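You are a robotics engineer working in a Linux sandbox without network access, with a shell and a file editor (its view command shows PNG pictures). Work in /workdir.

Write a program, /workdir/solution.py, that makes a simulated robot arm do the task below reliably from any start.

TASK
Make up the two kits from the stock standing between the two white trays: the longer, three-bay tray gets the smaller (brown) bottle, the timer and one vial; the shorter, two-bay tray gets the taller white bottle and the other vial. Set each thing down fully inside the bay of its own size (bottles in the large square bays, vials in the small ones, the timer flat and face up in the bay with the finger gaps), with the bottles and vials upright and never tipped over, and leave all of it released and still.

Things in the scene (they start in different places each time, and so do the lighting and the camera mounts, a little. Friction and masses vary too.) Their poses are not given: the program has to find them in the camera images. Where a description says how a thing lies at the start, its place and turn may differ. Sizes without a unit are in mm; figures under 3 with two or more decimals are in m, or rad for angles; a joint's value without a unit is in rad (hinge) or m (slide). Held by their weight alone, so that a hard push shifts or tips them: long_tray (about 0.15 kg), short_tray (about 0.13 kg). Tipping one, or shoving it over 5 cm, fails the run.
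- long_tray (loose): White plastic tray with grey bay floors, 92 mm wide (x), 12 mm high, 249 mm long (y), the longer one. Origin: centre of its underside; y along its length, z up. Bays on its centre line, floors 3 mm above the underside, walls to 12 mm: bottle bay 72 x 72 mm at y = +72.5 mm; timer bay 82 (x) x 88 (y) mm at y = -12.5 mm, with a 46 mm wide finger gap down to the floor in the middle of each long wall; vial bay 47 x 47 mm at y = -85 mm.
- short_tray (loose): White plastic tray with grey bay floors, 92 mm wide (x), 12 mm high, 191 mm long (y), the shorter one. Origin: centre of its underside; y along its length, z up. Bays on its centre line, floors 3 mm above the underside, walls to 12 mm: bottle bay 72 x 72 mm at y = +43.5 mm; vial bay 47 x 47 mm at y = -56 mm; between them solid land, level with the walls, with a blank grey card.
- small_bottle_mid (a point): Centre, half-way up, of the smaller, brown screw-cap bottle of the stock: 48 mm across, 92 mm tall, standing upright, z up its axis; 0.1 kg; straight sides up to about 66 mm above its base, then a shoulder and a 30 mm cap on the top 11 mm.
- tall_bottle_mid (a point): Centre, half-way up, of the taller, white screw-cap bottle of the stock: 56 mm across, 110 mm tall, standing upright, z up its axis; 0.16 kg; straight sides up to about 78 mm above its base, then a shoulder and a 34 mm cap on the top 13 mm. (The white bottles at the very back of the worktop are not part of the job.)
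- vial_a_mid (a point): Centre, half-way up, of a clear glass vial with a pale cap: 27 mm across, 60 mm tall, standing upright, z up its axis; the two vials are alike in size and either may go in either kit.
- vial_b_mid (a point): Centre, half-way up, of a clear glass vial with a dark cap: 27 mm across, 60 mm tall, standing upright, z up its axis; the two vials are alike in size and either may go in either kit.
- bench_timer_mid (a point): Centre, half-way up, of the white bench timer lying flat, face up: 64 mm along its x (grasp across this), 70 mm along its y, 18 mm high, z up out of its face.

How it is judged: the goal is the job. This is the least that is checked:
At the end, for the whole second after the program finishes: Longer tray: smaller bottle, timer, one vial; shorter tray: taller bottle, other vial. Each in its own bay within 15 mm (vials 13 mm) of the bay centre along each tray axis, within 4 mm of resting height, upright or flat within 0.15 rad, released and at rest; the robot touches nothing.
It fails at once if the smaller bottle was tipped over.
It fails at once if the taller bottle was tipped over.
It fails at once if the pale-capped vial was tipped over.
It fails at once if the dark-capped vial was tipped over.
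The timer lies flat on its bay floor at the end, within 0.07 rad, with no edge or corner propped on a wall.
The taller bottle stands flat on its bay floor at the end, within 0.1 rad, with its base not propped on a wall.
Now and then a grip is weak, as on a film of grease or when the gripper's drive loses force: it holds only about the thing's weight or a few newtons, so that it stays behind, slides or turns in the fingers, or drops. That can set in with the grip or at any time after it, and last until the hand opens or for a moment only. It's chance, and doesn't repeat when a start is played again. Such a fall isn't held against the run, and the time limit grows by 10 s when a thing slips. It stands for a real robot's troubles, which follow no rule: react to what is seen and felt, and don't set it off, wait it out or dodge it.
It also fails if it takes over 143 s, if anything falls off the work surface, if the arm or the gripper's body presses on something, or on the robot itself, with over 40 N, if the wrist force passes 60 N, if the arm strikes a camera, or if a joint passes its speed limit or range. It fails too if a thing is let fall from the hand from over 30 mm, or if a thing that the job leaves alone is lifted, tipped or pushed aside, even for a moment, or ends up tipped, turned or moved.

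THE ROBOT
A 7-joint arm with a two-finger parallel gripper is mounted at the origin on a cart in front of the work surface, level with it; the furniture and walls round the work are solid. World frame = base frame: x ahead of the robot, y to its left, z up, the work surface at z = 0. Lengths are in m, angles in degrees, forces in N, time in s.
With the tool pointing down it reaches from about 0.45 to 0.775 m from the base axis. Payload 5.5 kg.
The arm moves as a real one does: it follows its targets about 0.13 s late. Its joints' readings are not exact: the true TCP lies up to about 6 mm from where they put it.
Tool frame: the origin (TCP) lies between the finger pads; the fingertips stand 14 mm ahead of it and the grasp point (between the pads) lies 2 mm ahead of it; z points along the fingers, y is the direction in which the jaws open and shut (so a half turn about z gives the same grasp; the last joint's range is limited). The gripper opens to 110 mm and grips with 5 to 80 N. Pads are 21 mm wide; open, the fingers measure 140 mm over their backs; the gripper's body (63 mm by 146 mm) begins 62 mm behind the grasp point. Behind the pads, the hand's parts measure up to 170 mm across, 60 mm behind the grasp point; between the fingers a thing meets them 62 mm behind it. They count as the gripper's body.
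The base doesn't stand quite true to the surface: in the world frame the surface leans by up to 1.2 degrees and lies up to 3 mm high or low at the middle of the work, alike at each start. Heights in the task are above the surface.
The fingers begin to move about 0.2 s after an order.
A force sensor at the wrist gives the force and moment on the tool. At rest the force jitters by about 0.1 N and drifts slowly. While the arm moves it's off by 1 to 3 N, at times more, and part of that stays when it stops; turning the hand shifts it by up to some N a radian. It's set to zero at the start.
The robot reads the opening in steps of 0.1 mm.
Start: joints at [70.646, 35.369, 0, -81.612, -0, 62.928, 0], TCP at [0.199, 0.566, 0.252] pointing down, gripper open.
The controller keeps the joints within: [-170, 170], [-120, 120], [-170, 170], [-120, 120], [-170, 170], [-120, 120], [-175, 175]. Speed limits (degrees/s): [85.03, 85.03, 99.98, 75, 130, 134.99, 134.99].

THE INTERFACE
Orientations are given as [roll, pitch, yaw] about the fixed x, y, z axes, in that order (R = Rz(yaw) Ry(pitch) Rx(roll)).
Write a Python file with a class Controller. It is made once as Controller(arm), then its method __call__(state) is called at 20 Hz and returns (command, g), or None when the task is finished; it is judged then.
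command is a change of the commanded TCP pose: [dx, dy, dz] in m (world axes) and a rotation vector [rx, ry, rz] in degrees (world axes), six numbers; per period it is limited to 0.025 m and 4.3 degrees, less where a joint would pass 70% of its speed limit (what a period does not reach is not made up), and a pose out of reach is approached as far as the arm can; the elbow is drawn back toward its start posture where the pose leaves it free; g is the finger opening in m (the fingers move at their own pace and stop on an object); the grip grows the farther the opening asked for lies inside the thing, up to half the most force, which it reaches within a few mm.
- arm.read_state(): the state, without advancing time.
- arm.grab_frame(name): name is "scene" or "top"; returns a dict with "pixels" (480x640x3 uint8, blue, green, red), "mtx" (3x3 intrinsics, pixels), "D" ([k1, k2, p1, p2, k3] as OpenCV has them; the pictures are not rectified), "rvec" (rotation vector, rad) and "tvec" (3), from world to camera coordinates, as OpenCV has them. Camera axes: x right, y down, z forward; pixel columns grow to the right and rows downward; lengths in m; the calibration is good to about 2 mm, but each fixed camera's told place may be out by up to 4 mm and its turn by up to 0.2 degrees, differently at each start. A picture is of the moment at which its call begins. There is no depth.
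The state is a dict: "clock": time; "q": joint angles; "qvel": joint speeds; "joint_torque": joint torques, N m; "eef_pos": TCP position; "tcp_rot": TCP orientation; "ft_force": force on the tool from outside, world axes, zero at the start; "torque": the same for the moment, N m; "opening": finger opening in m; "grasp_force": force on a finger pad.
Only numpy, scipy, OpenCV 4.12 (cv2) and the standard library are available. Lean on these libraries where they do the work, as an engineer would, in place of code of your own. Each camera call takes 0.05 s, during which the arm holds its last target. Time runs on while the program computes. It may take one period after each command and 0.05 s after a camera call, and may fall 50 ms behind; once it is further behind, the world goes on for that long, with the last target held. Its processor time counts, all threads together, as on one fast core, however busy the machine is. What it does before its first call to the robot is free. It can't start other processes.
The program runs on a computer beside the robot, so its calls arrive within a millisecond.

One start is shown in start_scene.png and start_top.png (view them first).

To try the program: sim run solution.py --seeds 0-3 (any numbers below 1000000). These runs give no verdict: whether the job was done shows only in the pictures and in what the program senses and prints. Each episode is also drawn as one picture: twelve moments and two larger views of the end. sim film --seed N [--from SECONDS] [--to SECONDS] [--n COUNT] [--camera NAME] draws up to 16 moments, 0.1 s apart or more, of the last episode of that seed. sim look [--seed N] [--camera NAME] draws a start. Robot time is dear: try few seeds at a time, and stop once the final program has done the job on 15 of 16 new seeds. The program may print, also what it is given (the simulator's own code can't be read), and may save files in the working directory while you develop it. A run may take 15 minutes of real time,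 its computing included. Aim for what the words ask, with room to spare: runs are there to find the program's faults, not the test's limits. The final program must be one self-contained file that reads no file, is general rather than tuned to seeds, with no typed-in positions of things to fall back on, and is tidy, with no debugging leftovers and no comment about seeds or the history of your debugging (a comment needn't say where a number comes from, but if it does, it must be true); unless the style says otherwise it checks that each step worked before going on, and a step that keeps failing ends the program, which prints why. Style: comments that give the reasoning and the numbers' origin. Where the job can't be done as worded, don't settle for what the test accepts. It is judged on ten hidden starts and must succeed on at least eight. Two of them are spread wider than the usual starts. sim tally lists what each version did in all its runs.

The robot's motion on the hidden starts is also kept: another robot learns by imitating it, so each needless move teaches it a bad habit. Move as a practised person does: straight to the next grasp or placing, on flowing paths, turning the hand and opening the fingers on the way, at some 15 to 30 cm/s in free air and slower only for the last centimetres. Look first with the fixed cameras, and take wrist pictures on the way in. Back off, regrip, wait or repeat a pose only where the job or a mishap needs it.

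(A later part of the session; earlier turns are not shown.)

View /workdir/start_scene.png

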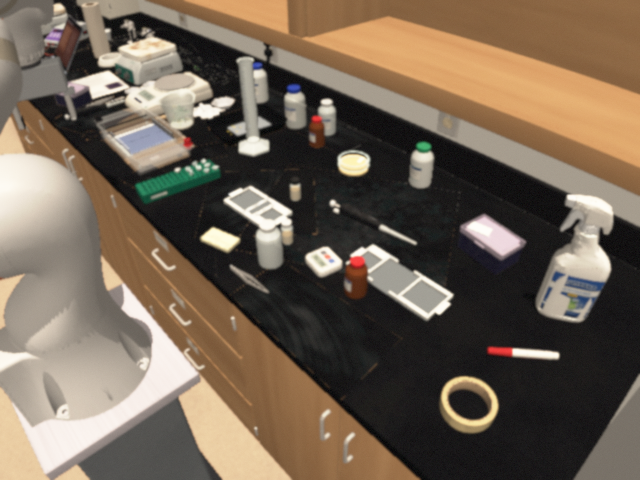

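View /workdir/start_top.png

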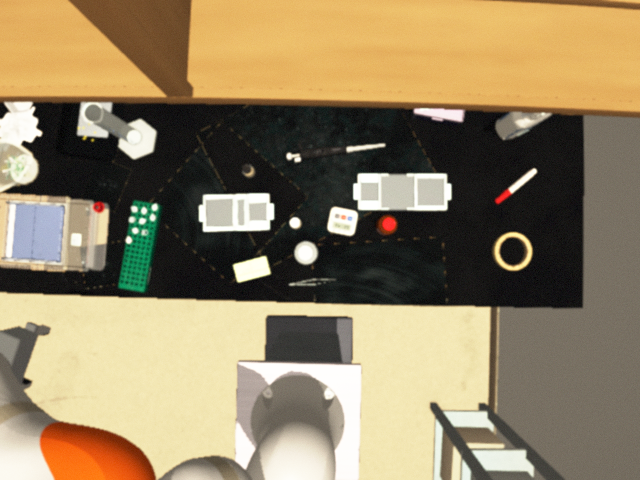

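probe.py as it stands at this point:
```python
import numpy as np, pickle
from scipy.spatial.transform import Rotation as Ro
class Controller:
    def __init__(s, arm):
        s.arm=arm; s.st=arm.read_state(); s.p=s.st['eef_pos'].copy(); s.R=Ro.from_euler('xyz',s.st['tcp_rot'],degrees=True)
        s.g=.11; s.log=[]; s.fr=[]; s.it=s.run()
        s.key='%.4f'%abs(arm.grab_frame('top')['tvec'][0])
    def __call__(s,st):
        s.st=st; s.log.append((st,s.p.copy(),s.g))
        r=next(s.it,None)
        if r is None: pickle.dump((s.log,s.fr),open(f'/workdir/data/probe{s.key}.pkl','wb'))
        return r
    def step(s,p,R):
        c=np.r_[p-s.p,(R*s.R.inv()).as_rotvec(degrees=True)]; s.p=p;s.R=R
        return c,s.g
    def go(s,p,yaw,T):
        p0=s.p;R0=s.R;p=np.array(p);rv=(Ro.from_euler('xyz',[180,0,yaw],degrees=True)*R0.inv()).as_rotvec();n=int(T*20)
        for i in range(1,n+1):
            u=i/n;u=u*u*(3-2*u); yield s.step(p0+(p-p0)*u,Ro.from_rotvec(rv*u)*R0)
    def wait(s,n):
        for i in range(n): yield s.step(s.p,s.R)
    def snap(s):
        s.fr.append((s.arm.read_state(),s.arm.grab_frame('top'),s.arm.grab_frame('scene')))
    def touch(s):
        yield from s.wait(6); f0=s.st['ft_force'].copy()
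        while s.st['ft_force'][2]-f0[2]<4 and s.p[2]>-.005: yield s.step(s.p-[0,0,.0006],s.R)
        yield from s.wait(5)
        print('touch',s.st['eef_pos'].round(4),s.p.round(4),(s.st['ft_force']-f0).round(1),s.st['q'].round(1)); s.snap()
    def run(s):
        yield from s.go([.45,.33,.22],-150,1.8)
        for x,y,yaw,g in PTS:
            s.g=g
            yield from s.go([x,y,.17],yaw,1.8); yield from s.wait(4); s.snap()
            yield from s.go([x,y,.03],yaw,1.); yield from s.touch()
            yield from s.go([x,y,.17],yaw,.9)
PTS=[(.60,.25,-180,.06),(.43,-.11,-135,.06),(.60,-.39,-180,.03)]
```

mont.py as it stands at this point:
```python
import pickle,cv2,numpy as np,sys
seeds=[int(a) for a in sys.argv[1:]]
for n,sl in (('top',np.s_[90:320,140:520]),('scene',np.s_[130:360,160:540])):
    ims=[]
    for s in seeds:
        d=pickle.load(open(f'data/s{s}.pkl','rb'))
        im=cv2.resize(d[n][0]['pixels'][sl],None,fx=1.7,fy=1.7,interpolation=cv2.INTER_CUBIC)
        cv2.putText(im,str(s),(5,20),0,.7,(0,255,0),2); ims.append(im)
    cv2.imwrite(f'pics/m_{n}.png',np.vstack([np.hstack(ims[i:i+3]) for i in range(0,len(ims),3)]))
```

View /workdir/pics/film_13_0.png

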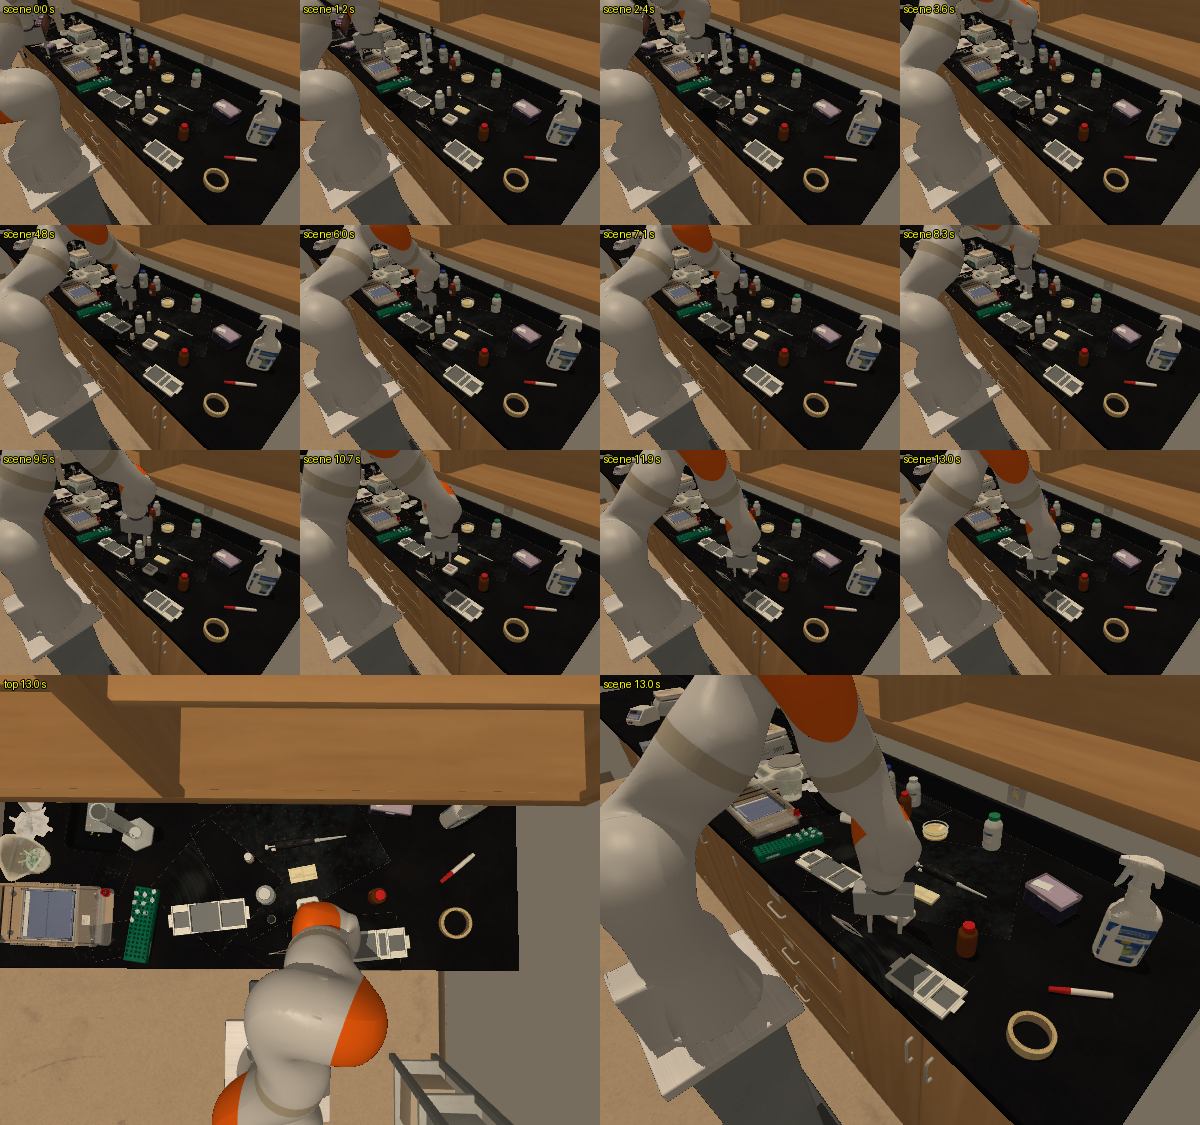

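```bash
cd /workdir; python3 - <<'E'
s=open('probe.py').read()
a=s.index('    def touch');b=s.index('    def run')
s=s[:a]+'''    def touch(s):
        yield from s.wait(6); f0=s.st['ft_force'].copy()
        while s.st['ft_force'][2]-f0[2]<1.5 and s.p[2]>-.005: yield s.step(s.p-[0,0,.0003],s.R)
        print('touch',s.st['eef_pos'].round(4),s.p.round(4),(s.st['ft_force']-f0).round(1),s.st['q'].round(1))
        yield s.step(s.p+[0,0,.003],s.R)
        F=[]
        for i in range(6):
            F.append((round(s.st['ft_force'][2]-f0[2],1),round(s.st['eef_pos'][2]*1e3,2))); yield from s.wait(1)
        print(np.array(F).T)
        s.snap()
'''+s[b:]
s=s.replace('[x,y,.03]','[x,y,.023]')
open('probe.py','w').write(s)
E
sim run probe.py --seeds 0; cat > pv.py <<'E'
import pickle,cv2,numpy as np,glob,sys
log,fr=pickle.load(open(sys.argv[1],'rb'))
ims=[]
for st,t,f in fr:
    uv=cv2.projectPoints(st['eef_pos'][None],f['rvec'],f['tvec'],f['mtx'],f['D'])[0].ravel()
    im=cv2.resize(cv2.getRectSubPix(f['pixels'],(130,130),(int(uv[0])+.5,int(uv[1])-30+.5)),None,fx=5,fy=5,interpolation=cv2.INTER_CUBIC)
    cv2.circle(im,(int(325+(uv[0]%1-.5)*5),int(475+(uv[1]%1-.5)*5)),3,(0,0,255))
    ims.append(im)
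cv2.imwrite('pics/pv.png',np.vstack([np.hstack(ims[0::2]),np.hstack(ims[1::2])]))
for st,p,g in log[36:150:2]: print(round(st['clock'],2),st['eef_pos'].round(4),p.round(4),st['ft_force'].round(2),round(st['opening'],4),g)
E
python3 pv.py data/probe0.0665.pkl
```

View /workdir/pics/pv.png

```text
seed 0: ran (21.25 s)
  peaks (forces smoothed over 0.04 s; joint_speed as a share of its limit): {'wrist_N': 18.02, 'joint_speed': 0.64}
  printed:
    touch [0.6    0.25   0.0116] [0.6    0.25   0.0107] [-3.6 -0.5 13.3] [ 23.9  61.   -2.1 -74.    2.7  45.   21. ]
    [[15.6  -0.4   0.2   0.1   0.1  -0.1 ]
     [11.55 12.   12.73 13.25 13.5  13.62]]
    touch [ 0.43   -0.11    0.0147] [ 0.43  -0.11   0.014] [-2.4  0.8 11.1] [ -16.1   45.1    2.1 -113.4   -4.1   21.5  -55.8]
    [[21.6  -0.2   0.5   0.4   0.2   0.1 ]
     [14.67 15.21 16.01 16.53 16.78 16.9 ]]
    touch [ 0.6   -0.39   0.022] [ 0.6    -0.39    0.0212] [-3.   1.9  8.9] [-31.7  67.5  -2.7 -57.5   3.1  55.  -34.6]
    [[10.6  -0.6   0.4   0.2   0.1  -0.1 ]
     [21.99 22.44 23.22 23.75 24.01 24.12]]
seed 0 drawn, picture: /workdir/pics/film_14_0.png
1 run
1.85 [0.4459 0.3338 0.2205] [0.45 0.33 0.22] [ 4.1  -2.52 -0.41] 0.11 0.11
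1.95 [0.4492 0.3308 0.2201] [0.4513 0.3293 0.2196] [ 3.53 -1.95 -0.15] 0.11 0.06
2.05 [0.4512 0.3294 0.2196] [0.4551 0.3273 0.2183] [ 2.79 -1.45  0.01] 0.11 0.06
2.15 [0.4548 0.3275 0.2184] [0.4611 0.3241 0.2163] [ 2.19 -1.18 -0.15] 0.0841 0.06
2.25 [0.4604 0.3245 0.2166] [0.4689 0.3199 0.2137] [ 2.67 -1.64  0.44] 0.0631 0.06
2.35 [0.4678 0.3206 0.2141] [0.4783 0.3149 0.2106] [ 2.73 -1.72 -0.11] 0.0603 0.06
2.45 [0.4768 0.3158 0.2111] [0.4889 0.3093 0.207 ] [ 2.73 -1.46 -0.08] 0.0601 0.06
2.55 [0.4872 0.3103 0.2077] [0.5004 0.3031 0.2032] [ 2.91 -2.1  -0.02] 0.0601 0.06
2.65 [0.4985 0.3043 0.2038] [0.5126 0.2966 0.1991] [ 3.41 -2.33  0.11] 0.0601 0.06
2.75 [0.5104 0.2979 0.1999] [0.525 0.29  0.195] [ 3.66 -1.97 -0.61] 0.0601 0.06
2.85 [0.5228 0.2913 0.1958] [0.5374 0.2834 0.1909] [ 3.7  -3.29  0.37] 0.0601 0.06
2.95 [0.5352 0.2847 0.1917] [0.5496 0.2769 0.1868] [ 4.03 -2.92  0.23] 0.0601 0.06
3.05 [0.5473 0.2782 0.1876] [0.5611 0.2707 0.183 ] [ 3.78 -3.74  0.48] 0.0601 0.06
3.15 [0.5589 0.272  0.1837] [0.5717 0.2651 0.1794] [ 4.16 -3.4  -0.39] 0.0601 0.06
3.25 [0.5696 0.2663 0.1802] [0.5811 0.2601 0.1763] [ 4.24 -3.89  0.16] 0.0601 0.06
3.35 [0.5791 0.2612 0.177 ] [0.5889 0.2559 0.1737] [ 4.02 -4.51 -0.06] 0.0601 0.06
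3.45 [0.5871 0.2569 0.1743] [0.5949 0.2527 0.1717] [ 4.08 -4.01  0.25] 0.0601 0.06
3.55 [0.5934 0.2535 0.1722] [0.5987 0.2507 0.1704] [ 4.6  -4.54 -0.54] 0.0601 0.06
3.65 [0.5975 0.2513 0.1708] [0.6  0.25 0.17] [ 4.32 -4.38 -0.44] 0.0601 0.06
3.75 [0.5994 0.2503 0.1702] [0.6  0.25 0.17] [ 4.27 -4.17 -0.37] 0.0601 0.06
3.85 [0.5999 0.25   0.17  ] [0.6  0.25 0.17] [ 4.   -4.11 -0.07] 0.0601 0.06
4.05 [0.6    0.25   0.1696] [0.6    0.25   0.1659] [ 3.92 -4.06  0.9 ] 0.0601 0.06
4.15 [0.6001 0.25   0.1657] [0.6    0.25   0.1547] [ 4.04 -4.29  1.49] 0.0601 0.06
4.25 [0.6002 0.2501 0.1558] [0.6    0.25   0.1382] [ 4.1  -4.52  1.72] 0.0601 0.06
4.35 [0.6002 0.2501 0.1405] [0.6    0.25   0.1183] [ 4.07 -4.5   0.53] 0.0601 0.06
4.45 [0.6002 0.2501 0.1215] [0.6    0.25   0.0965] [ 4.32 -3.69  0.11] 0.0601 0.06
4.55 [0.6002 0.2501 0.1004] [0.6    0.25   0.0747] [ 4.57 -3.4  -0.43] 0.0601 0.06
4.65 [0.6002 0.2501 0.0789] [0.6    0.25   0.0548] [ 4.41 -4.1  -0.59] 0.0601 0.06
4.75 [0.6001 0.25   0.0589] [0.6    0.25   0.0383] [ 3.69 -4.74 -0.25] 0.0601 0.06
4.85 [0.6    0.25   0.0421] [0.6    0.25   0.0271] [ 4.09 -4.57 -1.45] 0.0601 0.06
4.95 [0.5999 0.25   0.0302] [0.6   0.25  0.023] [ 4.16 -3.98 -1.76] 0.0601 0.06
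5.05 [0.5998 0.2499 0.0247] [0.6   0.25  0.023] [ 3.9  -4.21 -0.97] 0.0601 0.06
5.15 [0.5999 0.25   0.0233] [0.6   0.25  0.023] [ 3.76 -4.16 -0.33] 0.0601 0.06
5.25 [0.6    0.25   0.0231] [0.6   0.25  0.023] [ 3.87 -4.35  0.06] 0.0601 0.06
5.35 [0.6    0.25   0.0229] [0.6    0.25   0.0224] [ 4.02 -4.01  0.4 ] 0.0601 0.06
5.45 [0.6    0.25   0.0225] [0.6    0.25   0.0218] [ 3.89 -4.16  0.22] 0.0601 0.06
5.55 [0.6    0.25   0.0219] [0.6    0.25   0.0212] [ 4.01 -4.15  0.31] 0.0601 0.06
5.65 [0.6    0.25   0.0213] [0.6    0.25   0.0206] [ 3.82 -4.06  0.17] 0.0601 0.06
5.75 [0.6    0.25   0.0207] [0.6  0.25 0.02] [ 4.04 -4.25  0.08] 0.0601 0.06
5.85 [0.6    0.25   0.0201] [0.6    0.25   0.0194] [ 4.03 -4.12 -0.02] 0.0601 0.06
5.95 [0.6    0.25   0.0195] [0.6    0.25   0.0188] [ 4.2  -4.13  0.06] 0.0601 0.06
6.05 [0.6    0.25   0.0189] [0.6    0.25   0.0182] [ 3.98 -4.12  0.08] 0.0601 0.06
6.15 [0.6    0.25   0.0183] [0.6    0.25   0.0176] [ 4.04 -4.05 -0.01] 0.0601 0.06
6.25 [0.6    0.25   0.0177] [0.6   0.25  0.017] [ 3.93 -4.09  0.02] 0.0601 0.06
6.35 [0.6    0.25   0.0171] [0.6    0.25   0.0164] [ 4.02 -4.    0.14] 0.0601 0.06
6.45 [0.6    0.25   0.0165] [0.6    0.25   0.0158] [ 3.98 -3.99  0.02] 0.0601 0.06
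6.55 [0.6    0.25   0.0159] [0.6    0.25   0.0152] [ 3.9  -4.19 -0.01] 0.0601 0.06
6.65 [0.6    0.25   0.0153] [0.6    0.25   0.0146] [ 4.04 -4.09 -0.03] 0.0601 0.06
6.75 [0.6    0.25   0.0147] [0.6   0.25  0.014] [ 4.07 -3.96  0.2 ] 0.0601 0.06
6.85 [0.6    0.25   0.0141] [0.6    0.25   0.0134] [ 4.13 -4.06  0.19] 0.0601 0.06
6.95 [0.6    0.25   0.0135] [0.6    0.25   0.0128] [ 3.88 -3.95  0.17] 0.0601 0.06
7.05 [0.6    0.25   0.0129] [0.6    0.25   0.0122] [ 3.97 -4.17  0.1 ] 0.0601 0.06
7.15 [0.6    0.25   0.0123] [0.6    0.25   0.0116] [ 3.92 -3.94  0.11] 0.0601 0.06
7.25 [0.6    0.25   0.0117] [0.6   0.25  0.011] [ 3.72 -4.01  1.49] 0.0601 0.06
7.35 [0.6    0.25   0.0116] [0.6    0.25   0.0137] [-0.47 -4.94 15.63] 0.0601 0.06
7.45 [0.6    0.25   0.0127] [0.6    0.25   0.0137] [ 4.04 -3.95  0.27] 0.0601 0.06
7.55 [0.6    0.25   0.0135] [0.6    0.25   0.0137] [ 4.13 -4.03  0.15] 0.0601 0.06
```

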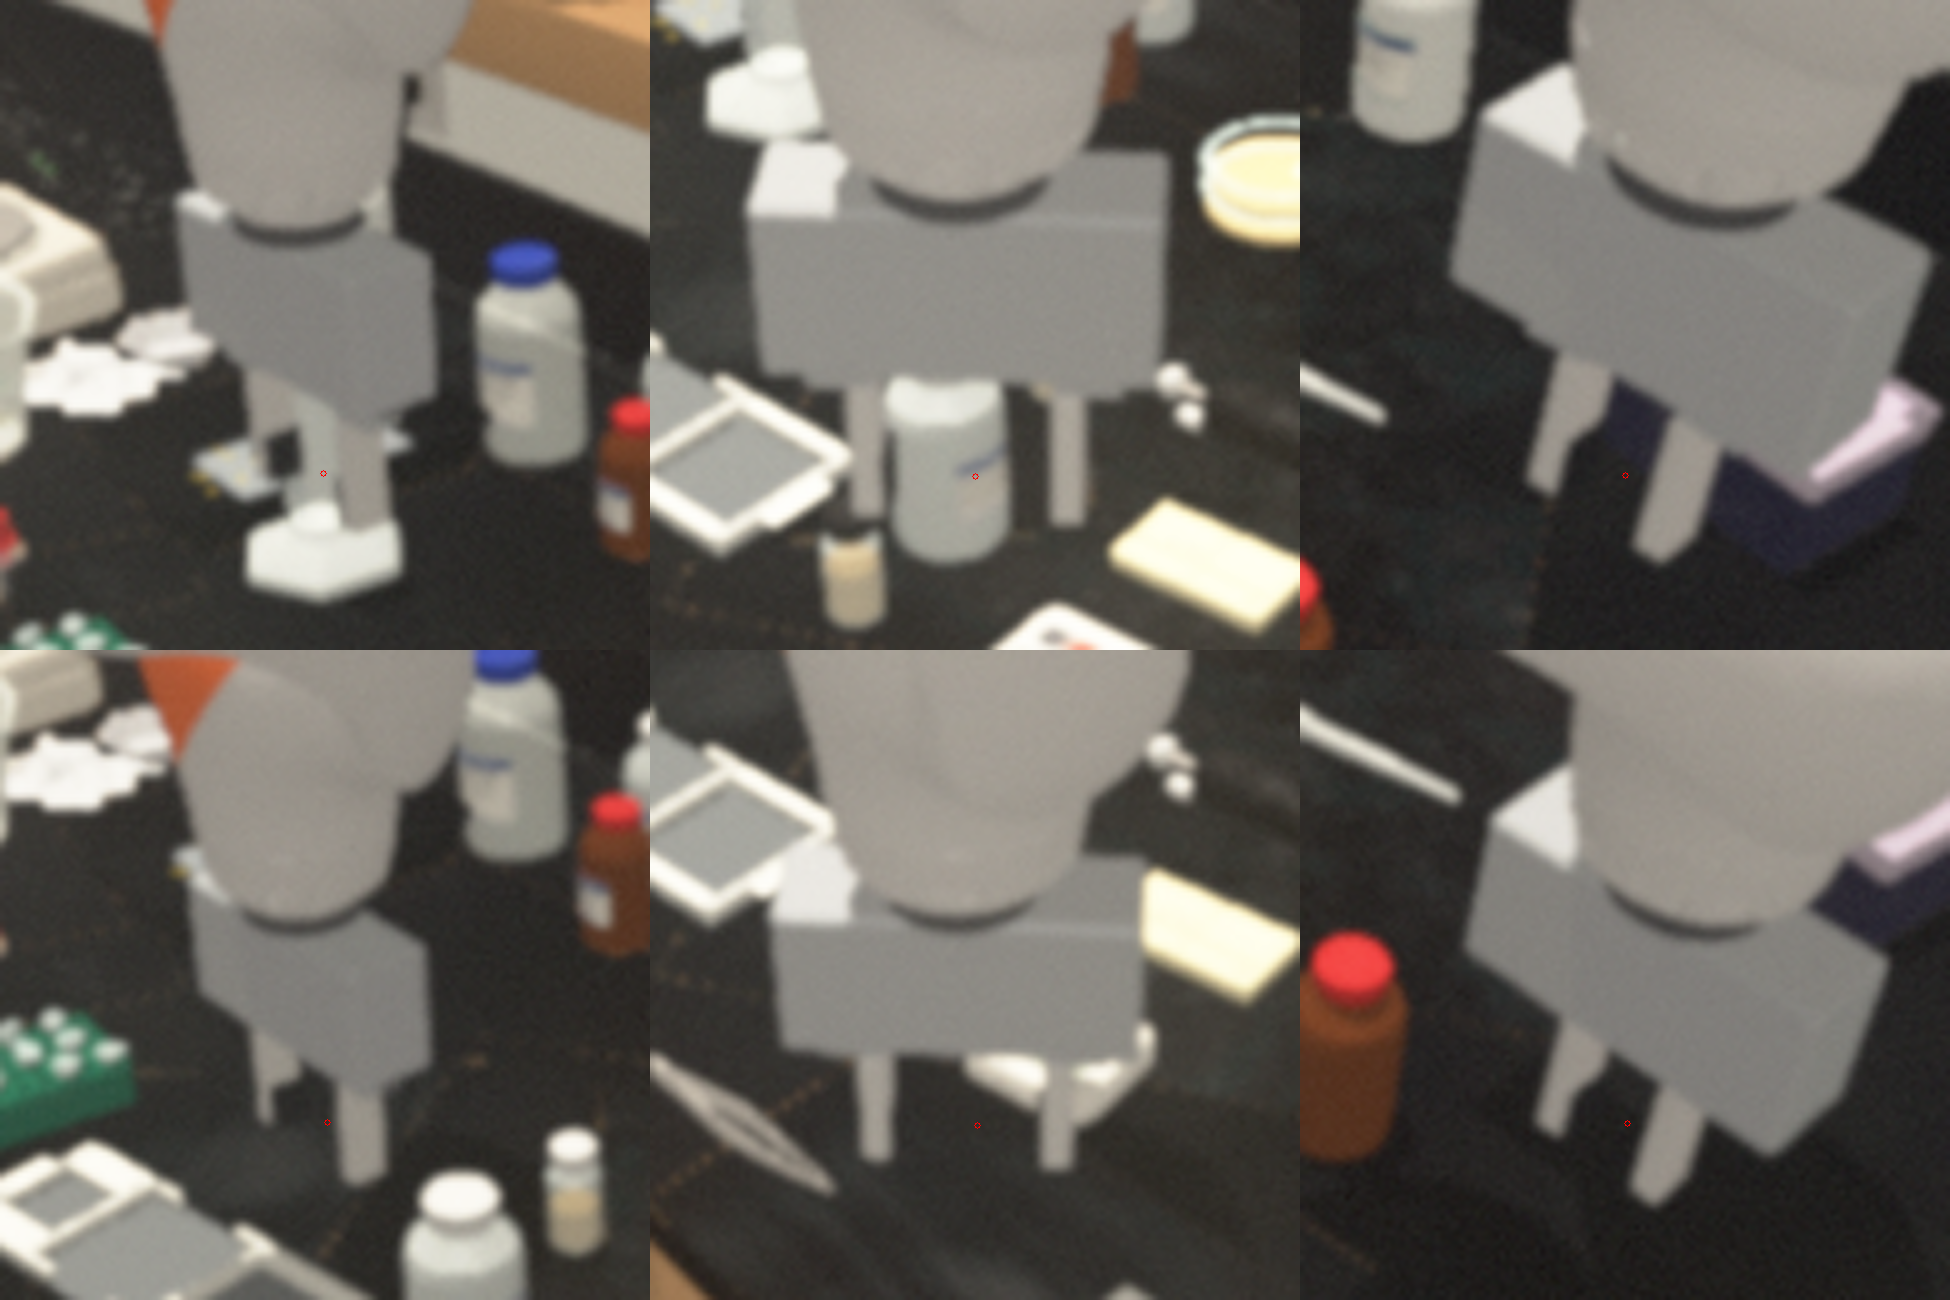

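```bash
cd /workdir; cat > pv2.py <<'E'
import pickle,cv2,numpy as np,glob,sys
log,fr=pickle.load(open(sys.argv[1],'rb'))
ims=[]
for st,f,_ in fr:
    uv=cv2.projectPoints(st['eef_pos'][None],f['rvec'],f['tvec'],f['mtx'],f['D'])[0].ravel()
    im=cv2.resize(cv2.getRectSubPix(f['pixels'],(160,160),(int(uv[0])+.5,int(uv[1])+.5)),None,fx=4,fy=4,interpolation=cv2.INTER_CUBIC)
    ims.append(im)
cv2.imwrite('pics/pv.png',np.vstack([np.hstack(ims[0::2]),np.hstack(ims[1::2])]))
E
python3 pv2.py data/probe0.0665.pkl
```

View /workdir/pics/pv.png

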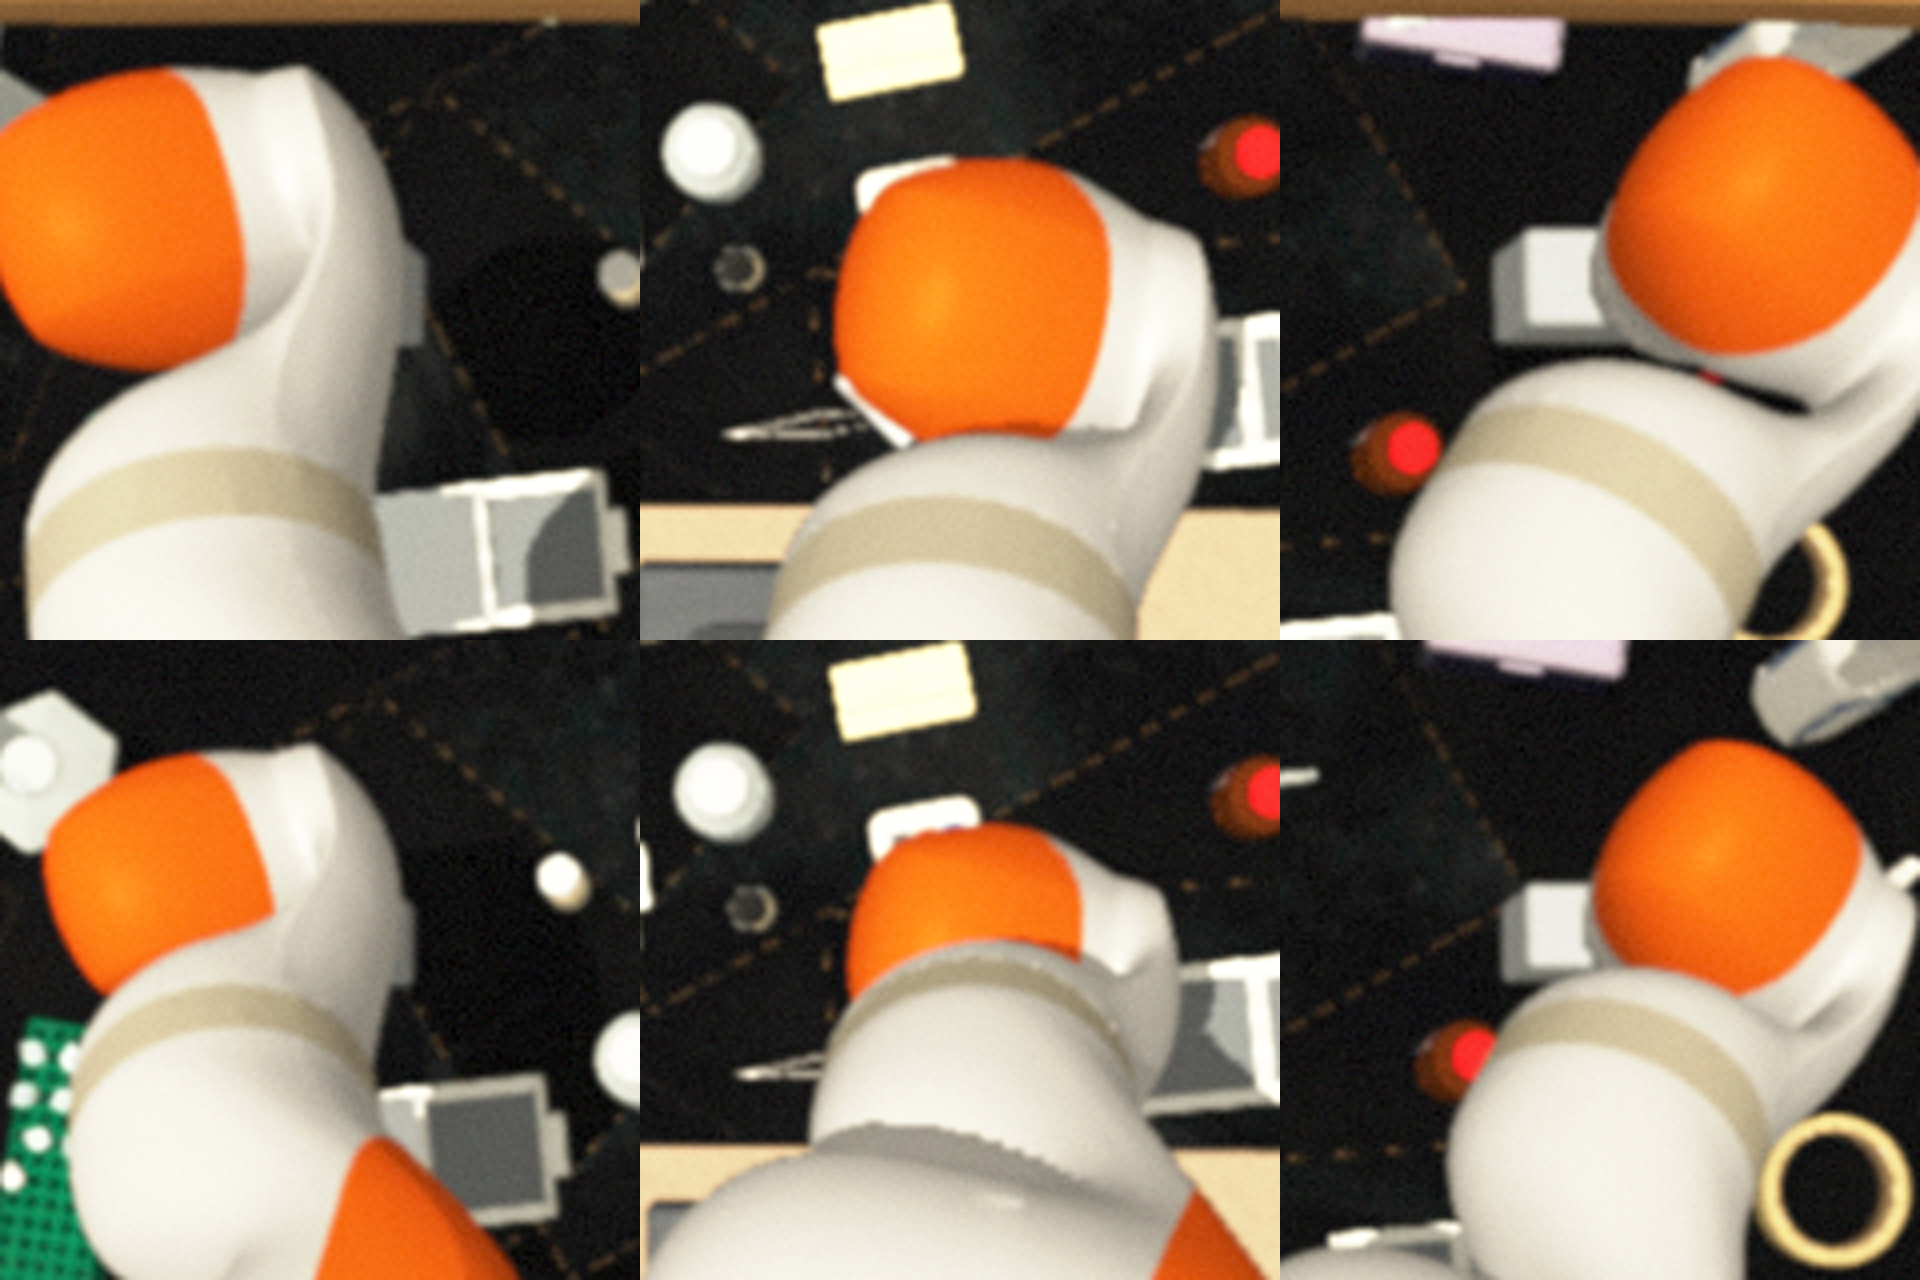

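```bash
cd /workdir; cat > p1.py <<'E'
import cv2
import numpy as np
from scipy.spatial.transform import Rotation

cv2.setNumThreads(1)
MM = 1e-3
UP = np.array([0.0, 0.0, 1.0])

# ---------------------------------------------------------------- the cell
# Everything is planned in the bench frame, whose z = 0 is the work surface.
BENCH_R = Rotation.from_rotvec([-0.0160, -0.0100, 0.0]).as_matrix()
BENCH_T = np.array([0.55, 0.0, 0.001]) - BENCH_R @ [0.55, 0.0, 0.0]
SEARCH_X, SEARCH_Y = (0.31, 0.79), (-0.52, 0.50)


def rot_z(a):
    c, s = np.cos(a), np.sin(a)
    return np.array([[c, -s, 0.0], [s, c, 0.0], [0.0, 0.0, 1.0]])


def wrap(a, period=2 * np.pi):
    return (a + period / 2) % period - period / 2


def box(x, y, z):
    """Corners (m) of a box given by three ranges in mm."""
    return MM * np.array([[a, b, c] for a in x for b in y for c in z], float)


def lathe(*rings):
    """Points (m) of a body of revolution given by (radius, height) rings in mm."""
    a = np.linspace(0, 2 * np.pi, 24, endpoint=False)
    return MM * np.vstack([np.c_[r * np.cos(a), r * np.sin(a), np.full(24, z)] for r, z in rings])


def rounded_box(hx, hy, radius, heights):
    rings = lathe(*[(radius, z) for z in heights])
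    return rings + np.sign(rings.round(9)) * [hx - radius, hy - radius, 0] * MM


class Body:
    """A thing on the bench: convex parts in its own frame, and where it stands."""

    def __init__(self, name, parts):
        self.name, self.parts = name, parts
        self.xy, self.z, self.yaw = None, 0.0, 0.0
        self.height = max(p[:, 2].max() for p in parts)

    def origin(self):
        return np.array([*self.xy, self.z])

    def placed_parts(self):
        return [p @ rot_z(self.yaw).T + self.origin() for p in self.parts]


class Tray(Body):
    def __init__(self, name, length, bays):
        end = length / 2 - 12
        wide = (-46, 46)
        parts = [box((-20, 20), (-end - 12, end + 12), (8, 12))]
        if "timer" in bays:
            y = bays["timer"][0]
            parts += [box(wide, (-end, end), (0, 3)), box(wide, (-end, y - 23), (0, 12)),
                      box(wide, (y + 23, end), (0, 12))]
        else:
            parts += [box(wide, (-end, end), (0, 12))]
        super().__init__(name, parts)
        self.half = MM * np.array([46, end])
        self.bays = {k: MM * np.array(v, float) for k, v in bays.items()}

    def bay_centre(self, bay):
        return self.xy + rot_z(self.yaw)[:2, 1] * self.bays[bay][0]


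class Item(Body):
    def __init__(self, name, bay, width, parts, shoulder=None, cap=None):
        super().__init__(name, parts)
        self.bay, self.width = bay, width * MM
        self.round = shoulder is not None
        if self.round:
            self.shoulder, self.cap = shoulder * MM, cap * MM


def flask(name, bay, width, height, shoulder, cap, cap_height):
    r, neck = width / 2, height - cap_height
    parts = [lathe((r, 0), (r, shoulder), (0.8 * r, (shoulder + neck) / 2 + 1), (0.42 * cap, neck)),
             lathe((cap / 2, neck), (cap / 2, height))]
    return Item(name, bay, width, parts, shoulder, cap)


def make_bodies():
    trays = [Tray("long tray", 249, {"bottle": (72.5, 72, 72), "timer": (-12.5, 82, 88), "vial": (-85, 47, 47)}),
             Tray("short tray", 191, {"bottle": (43.5, 72, 72), "vial": (-56, 47, 47)})]
    items = [flask("brown bottle", "bottle", 48, 92, 66, 30, 11),
             flask("white bottle", "bottle", 56, 110, 78, 34, 13),
             Item("timer", "timer", 64, [rounded_box(32, 35, 10, (0, 18))]),
             flask("pale vial", "vial", 27, 60, 44, 23, 10),
             flask("dark vial", "vial", 27, 60, 44, 23, 10)]
    return trays, items


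def hand_parts(opening):
    """Convex parts of the gripper in the tool frame; the first three are body and fingers."""
    g = opening / 2 / MM
    return [box((-25, 25), (-73, 73), (-139, -66)),
            box((-10.5, 10.5), (g, g + 11), (-66, 14)), box((-10.5, 10.5), (-g - 11, -g), (-66, 14)),
            box((-15, 15), (g, g + 15), (-66, -20)), box((-15, 15), (-g - 15, -g), (-66, -20)),
            box((-27, 27), (-g - 30, g + 30), (-70, -58)),
            lathe((35, -139), (52, -165), (75, -230), (90, -300))]


# ---------------------------------------------------------------- pictures
class View:
    """One picture and its camera, referred to the bench frame."""

    def __init__(self, name, frame):
        self.name = name
        self.bgr = frame["pixels"]
        self.value = cv2.max(cv2.max(self.bgr[..., 0], self.bgr[..., 1]), self.bgr[..., 2]).astype(np.float32)
        self.K, self.D = np.asarray(frame["mtx"], float), np.asarray(frame["D"], float)
        R = Rotation.from_rotvec(np.ravel(frame["rvec"])).as_matrix()
        self.told = R @ BENCH_R, R @ BENCH_T + np.ravel(frame["tvec"])
        self.correct(np.zeros(6))

    def correct(self, error):
        turn = cv2.Rodrigues(error[:3])[0]
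        self.R, self.t = turn @ self.told[0], turn @ self.told[1] + error[3:]
        self.centre = -self.R.T @ self.t

    def project(self, points):
        # cv2.projectPoints also builds a Jacobian, which is too slow for whole grids.
        c = np.asarray(points) @ self.R.T + self.t
        x, y = c[..., 0] / c[..., 2], c[..., 1] / c[..., 2]
        k1, k2, p1, p2, k3 = self.D
        r2 = x * x + y * y
        s = 1 + r2 * (k1 + r2 * (k2 + r2 * k3))
        x, y = x * s + 2 * p1 * x * y + p2 * (r2 + 2 * x * x), y * s + p1 * (r2 + 2 * y * y) + 2 * p2 * x * y
        return np.stack([self.K[0, 0] * x + self.K[0, 2], self.K[1, 1] * y + self.K[1, 2]], -1)

    def hull(self, part):
        return cv2.convexHull(self.project(part).astype(np.float32))[:, 0]

    def mask(self, parts, grow=0):
        """1 where the parts, grown by some pixels, cover the picture."""
        m = np.zeros(self.value.shape, np.uint8)
        for part in parts:
            cv2.fillConvexPoly(m, np.round(self.hull(part) * 16).astype(np.int32), 1, shift=4)
        if grow:
            m = cv2.dilate(m, cv2.getStructuringElement(cv2.MORPH_ELLIPSE, (2 * grow + 1,) * 2))
        return m

    def outline(self, parts, hiders=()):
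        """Points a pixel apart on the parts' joint silhouette, with outward normals."""
        polygons = []
        for part in [*parts, *hiders]:
            h = self.hull(part).astype(float)
            e = np.roll(h, -1, 0) - h
            length = np.hypot(*e.T)
            polygons.append((h, e / length[:, None], length))
        points, normals, owner = [], [], []
        for i, (h, e, length) in enumerate(polygons[:len(parts)]):
            start = np.r_[0, np.cumsum(length)]
            s = np.arange(0.5, start[-1], 1.0)
            k = np.searchsorted(start, s) - 1
            points.append(h[k] + e[k] * (s - start[k])[:, None])
            normals.append(e[k][:, ::-1] * [1, -1])
            owner.append(np.full(len(s), i))
        points, normals, owner = np.vstack(points), np.vstack(normals), np.concatenate(owner)
        keep = np.all((points > 3) & (points < np.array(self.value.shape[::-1]) - 4), axis=1)
        for i, (h, e, _) in enumerate(polygons):
            n = e[:, ::-1] * [1, -1]
            outside = ((points + normals) @ n.T - np.sum(h * n, 1)).max(1)
            keep &= (owner == i) | (outside > (0.3 if i < len(parts) else 2.0))
        return points[keep], normals[keep]

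    def edge_strength(self, points, normals):
        """Fall in brightness across an outline: everything here is lighter than the black bench."""
        return sample(self.value, points - 0.75 * normals) - sample(self.value, points + 0.75 * normals)

    def align(self, parts, hiders=(), reach=4, pivot=None):
        """Fit the outline to the picture. Returns the shift in pixels, its covariance and the turn
        (rad, about the pixel `pivot` if given), or None if too little of the outline shows."""
        points, normals = self.outline(parts, hiders)
        if len(points) < 12:
            return None
        steps = np.arange(-reach, reach + 0.1, 1.0)
        shifts = np.stack(np.meshgrid(steps, steps), -1).reshape(-1, 1, 2)
        score = np.tanh(self.edge_strength(points + shifts, normals) / 40).clip(0).mean(1)
        arm = points - (points.mean(0) if pivot is None else pivot)
        # Unknowns: shift, turn, and a swelling, since overexposed things look a little too large.
        J = np.c_[normals, arm[:, 0] * normals[:, 1] - arm[:, 1] * normals[:, 0], np.ones(len(points))]
        prior = np.diag([0.01, 0.01, 1e9 if pivot is None else 1.0, 4.0])
        x = np.r_[shifts[score.argmax(), 0], 0.0, 0.0]
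        across = np.arange(-2, 2.1, 0.5)
        rows = np.arange(len(points))
        for _ in range(4):
            offsets = (J @ x)[:, None] + across
            slide = points + x[:2] - normals * (normals @ x[:2])[:, None]
            g = self.edge_strength(slide[:, None] + offsets[..., None] * normals[:, None], normals[:, None])
            k = g.argmax(1).clip(1, len(across) - 2)
            a, b, c = g[rows, k - 1], g[rows, k], g[rows, k + 1]
            found = (b > 8) & (b >= a) & (b >= c)
            measured = offsets[rows, k] + 0.25 * (a - c) / np.minimum(a - 2 * b + c, -1e-3)
            w = found * np.minimum(b / 25, 1) / (1 + ((measured - J @ x) / 0.7) ** 2)
            A = J.T @ (w[:, None] * J) + prior
            x = np.linalg.solve(A, J.T @ (w * measured))
        if w.sum() < max(8, 0.2 * len(points)):
            return None
        # Blur ties neighbouring points together, and the lens model leaves a floor.
        return x[:2], 2.0 * np.linalg.inv(A)[:2, :2] + 0.35 ** 2 * np.eye(2), x[2]


def sample(image, uv):
    """Bilinear values of an image at an array of pixel positions."""
    flat = np.ascontiguousarray(uv, np.float32).reshape(-1, uv.shape[-2], 2)
    out = cv2.remap(image, flat, None, cv2.INTER_LINEAR, borderMode=cv2.BORDER_REPLICATE)
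    return out.reshape(uv.shape[:-1] + image.shape[2:])


def bench_grid(step, z):
    x, y = np.meshgrid(np.arange(*SEARCH_X, step), np.arange(*SEARCH_Y, step), indexing="ij")
    return np.stack([x, y, np.full_like(x, z)], -1)


def ramp(v, low, high):
    return np.clip((v - low) / (high - low), 0, 1).astype(np.float32)


def best_match(plan, grid, paint, half, angles):
    """Slide a painted pattern over a plan view at each angle. Returns score, xy and yaw."""
    step = grid[1, 0, 0] - grid[0, 0, 0]
    n = int(half / step)
    plan = cv2.copyMakeBorder(plan, n, n, n, n, cv2.BORDER_CONSTANT)
    offsets = step * np.stack(np.meshgrid(*[np.arange(-n, n + 1)] * 2, indexing="ij"), -1)
    best = (-np.inf, None, 0.0)
    for yaw in angles:
        score = cv2.matchTemplate(plan, paint(offsets @ rot_z(yaw)[:2, :2]).astype(np.float32), cv2.TM_CCORR)
        _, top, _, (j, i) = cv2.minMaxLoc(score)
        if top > best[0]:
            best = (top, grid[i, j, :2].copy(), yaw)
    return best


def within(local, half):
    return np.all(np.abs(local) <= half, axis=-1)


def white_in_ring(half, ring):
    """Pattern scoring 1 for a light rectangle with a dark surround."""
    def paint(local):
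        inner = within(local, half)
        outer = within(local, half + ring) & ~within(local, half + 3 * MM)
        return inner / inner.sum() - 0.7 * outer / outer.sum()
    return paint


def find_tray(tray, views, known):
    top = views[0]
    grid = bench_grid(4 * MM, tray.height)
    light = ramp(top.value, 60, 110) * (1 - top.mask(known, 1))
    # The surround is wide enough to clear the tabs and to tell a short tray from part of the long one.
    score, tray.xy, tray.yaw = best_match(sample(light, top.project(grid)), grid,
                                          white_in_ring(tray.half, 22 * MM), 0.15, np.radians(np.arange(-90, 90, 5)))
    return score


def orient_tray(tray, views):
    """Settle which end is which: beside the vial bay lies white land, at the other end grey floor."""
    y, size, _ = tray.bays["vial"]
    land = np.array([[s * 0.030, y + d, 0.008] for s in (-1, 1) for d in np.linspace(-size / 3, size / 3, 7)])
    ends = [np.concatenate([sample(v.bgr, v.project(land @ rot_z(tray.yaw + flip).T + tray.origin())).mean(-1)
                            for v in views]) for flip in (0, np.pi)]
    print('ends',[np.median(e.reshape(2,-1),1) for e in ends])
    if ends[1].mean() > ends[0].mean():
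        tray.yaw = wrap(tray.yaw + np.pi)
E
cat > t1.py <<'E'
from p1 import *
import pickle,time,glob
ims=[]
for s in (0,1,2,3,5,6,7,8,9,10,11):
    d=pickle.load(open(f'data/s{s}.pkl','rb'))
    V=[View(n,d[n][0]) for n in ('top','scene')]
    trays,items=make_bodies();known=[];t0=time.time()
    for t in trays:
        sc=find_tray(t,V,known); orient_tray(t,V)
        top=V[0]
        for it in range(2):
            c=top.project(t.origin());sh,cov,turn=top.align(t.placed_parts(),pivot=c,reach=3)
            J=np.array([top.project(t.origin()+e*1e-3)-c for e in np.eye(3)[:2]]).T*1e3
            t.xy=t.xy+np.linalg.solve(J,sh);t.yaw-=turn
        known+=t.placed_parts()
        r=V[1].align(t.placed_parts(),reach=6)
        # triangulate
        Js=[np.array([v.project(t.origin()+e*1e-3)-v.project(t.origin()) for e in np.eye(3)]).T for v in V]
        dX=np.linalg.lstsq(np.vstack(Js),np.r_[0,0,r[0]],rcond=None)[0]
        print(s,t.name,round(sc,2),t.xy.round(4),round(np.degrees(t.yaw),1),sh.round(2),r[0].round(1),dX.round(1))
        if s in (0,3,8):
          for v,shf in zip(V,(0*r[0],r[0])):
            c=v.project(t.origin()).astype(int)
            im=cv2.resize(v.bgr[c[1]-40:c[1]+40,c[0]-60:c[0]+60],None,fx=4,fy=4,interpolation=cv2.INTER_CUBIC)
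            for p in v.outline(t.placed_parts())[0]: cv2.circle(im,tuple(((p+shf-c+[60.5,40.5])*4).astype(int)),1,(0,0,255))
            ims.append(im)
    print(time.time()-t0)
cv2.imwrite('pics/t.png',np.vstack([np.hstack(ims[i:i+4]) for i in range(0,12,4)]))
E
python3 t1.py
```

View /workdir/pics/t.png

```text
ends [array([203.33333333, 174.83333333]), array([254.66666667, 244.33333333])]
0 long tray 0.91 [0.4685 0.2137] -173.4 [-0.01  0.  ] [-1.1 -0.1] [-1.2  0.6  0.8]
ends [array([254.66666667, 252.33333333]), array([192.16666667, 186.66666667])]
0 short tray 0.91 [ 0.3854 -0.3045] 5.6 [-0.   -0.01] [-0.7  1.4] [-0.9  0.  -3.5]
0.10186171531677246
ends [array([195.83333333, 160.16666667]), array([252.33333333, 241.16666667])]
1 long tray 0.91 [ 0.3965 -0.3038] -172.4 [0. 0.] [4.4 1.6] [ 3.9 -4.2 -4.6]
ends [array([251.33333333, 244.33333333]), array([175.5       , 196.83333333])]
1 short tray 0.9 [0.605  0.2162] -1.6 [ 0.01 -0.01] [2.8 0.5] [ 3.2 -1.5 -2.5]
0.08217883110046387
ends [array([219.5       , 231.16666667]), array([255.        , 254.66666667])]
2 long tray 0.9 [0.4459 0.2273] 172.9 [ 0.01 -0.02] [-2.   0.8] [-2.2  2.  -2.7]
ends [array([254.16666667, 254.66666667]), array([189.        , 215.66666667])]
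2 short tray 0.89 [ 0.6162 -0.3062] -7.7 [ 0.01 -0.01] [-2.3  1.1] [-1.8  1.7 -3.3]
0.07603168487548828
ends [array([226.5, 168.5]), array([255.        , 248.16666667])]
3 long tray 0.87 [ 0.4366 -0.3557] -178.6 [ 0.01 -0.01] [-0.9 -0.7] [-0.8  1.1  1.7]
ends [array([255., 249.]), array([227.5       , 165.16666667])]
3 short tray 0.91 [0.5906 0.1526] -5.8 [-0. -0.] [-0.6 -0. ] [-0.6  0.4  0.2]
0.09024286270141602
ends [array([224.83333333, 163.        ]), array([254.33333333, 238.33333333])]
5 long tray 0.86 [0.6068 0.2437] 172.6 [-0.06  0.01] [-0.2  0.6] [ 0.   0.7 -2.2]
ends [array([254.66666667, 246.16666667]), array([224.5, 162.5])]
5 short tray 0.92 [ 0.4514 -0.2926] -5.8 [-0.    0.01] [1.6 0.3] [ 1.5 -1.5 -0.8]
0.0773468017578125
ends [array([203.33333333, 162.33333333]), array([249.66666667, 242.66666667])]
6 long tray 0.88 [0.5015 0.2285] -182.1 [-0.   -0.01] [-0.3 -0.8] [-0.4 -0.5  3.1]
ends [array([248.16666667, 243.33333333]), array([204.16666667, 157.66666667])]
6 short tray 0.9 [ 0.4157 -0.2796] -2.7 [ 0.   -0.02] [-0.6 -1.1] [-0.5  0.8  3.1]
0.08224987983703613
ends [array([203.33333333, 200.        ]), array([255. , 248.5])]
7 long tray 0.89 [ 0.4848 -0.3514] -175.8 [0. 0.] [-0.2  2.2] [-0.2 -0.8 -5.7]
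ends [array([255.        , 251.66666667]), array([200.        , 172.33333333])]
7 short tray 0.9 [0.5393 0.2283] 6.6 [0.   0.01] [-0.4  0.6] [-0.4  0.8 -2.1]
0.07654094696044922
ends [array([241.        , 194.66666667]), array([253.66666667, 243.66666667])]
8 long tray 0.91 [0.3973 0.2199] -173.2 [-0.    0.02] [ 1.4 -0.5] [ 1.6 -1.2  1.4]
ends [array([253.66666667, 232.66666667]), array([236.33333333, 171.16666667])]
8 short tray 0.91 [ 0.4656 -0.3642] 6.8 [-0.01 -0.03] [ 1.4 -1. ] [ 1.3 -0.8  2.7]
0.08591580390930176
ends [array([200.5, 206.5]), array([252.33333333, 242.33333333])]
9 long tray 0.89 [ 0.5096 -0.3766] -175.9 [0.01 0.  ] [-2.5  2.3] [-1.9  1.2 -6.3]
ends [array([252.33333333, 239.83333333]), array([206.        , 196.16666667])]
9 short tray 0.92 [0.4251 0.1392] 6.8 [-0.01  0.02] [-3.2 -0.1] [-3.5  2.   1.3]
0.07902383804321289
ends [array([199.83333333, 117.16666667]), array([253.33333333, 236.33333333])]
10 long tray 0.82 [0.5015 0.2128] 173.8 [-0.01 -0.01] [ 0.2 -0.6] [ 0.2 -0.7  2.4]
ends [array([254.66666667, 245.5       ]), array([221.16666667, 152.83333333])]
10 short tray 0.89 [ 0.3973 -0.2972] 5.8 [ 0.   -0.01] [ 0.6 -0. ] [ 0.5 -0.5  0. ]
0.07580733299255371
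ends [array([162.33333333, 164.        ]), array([251.83333333, 247.        ])]
11 long tray 0.89 [0.5494 0.2179] 171.8 [-0.02  0.01] [0.4 0.7] [ 0.7  0.4 -3. ]
ends [array([253.        , 254.33333333]), array([157.16666667, 173.33333333])]
11 short tray 0.87 [ 0.5788 -0.2494] -6.3 [0.01 0.01] [0.6 0.8] [ 0.8 -0.8 -2.4]
0.0773015022277832
```

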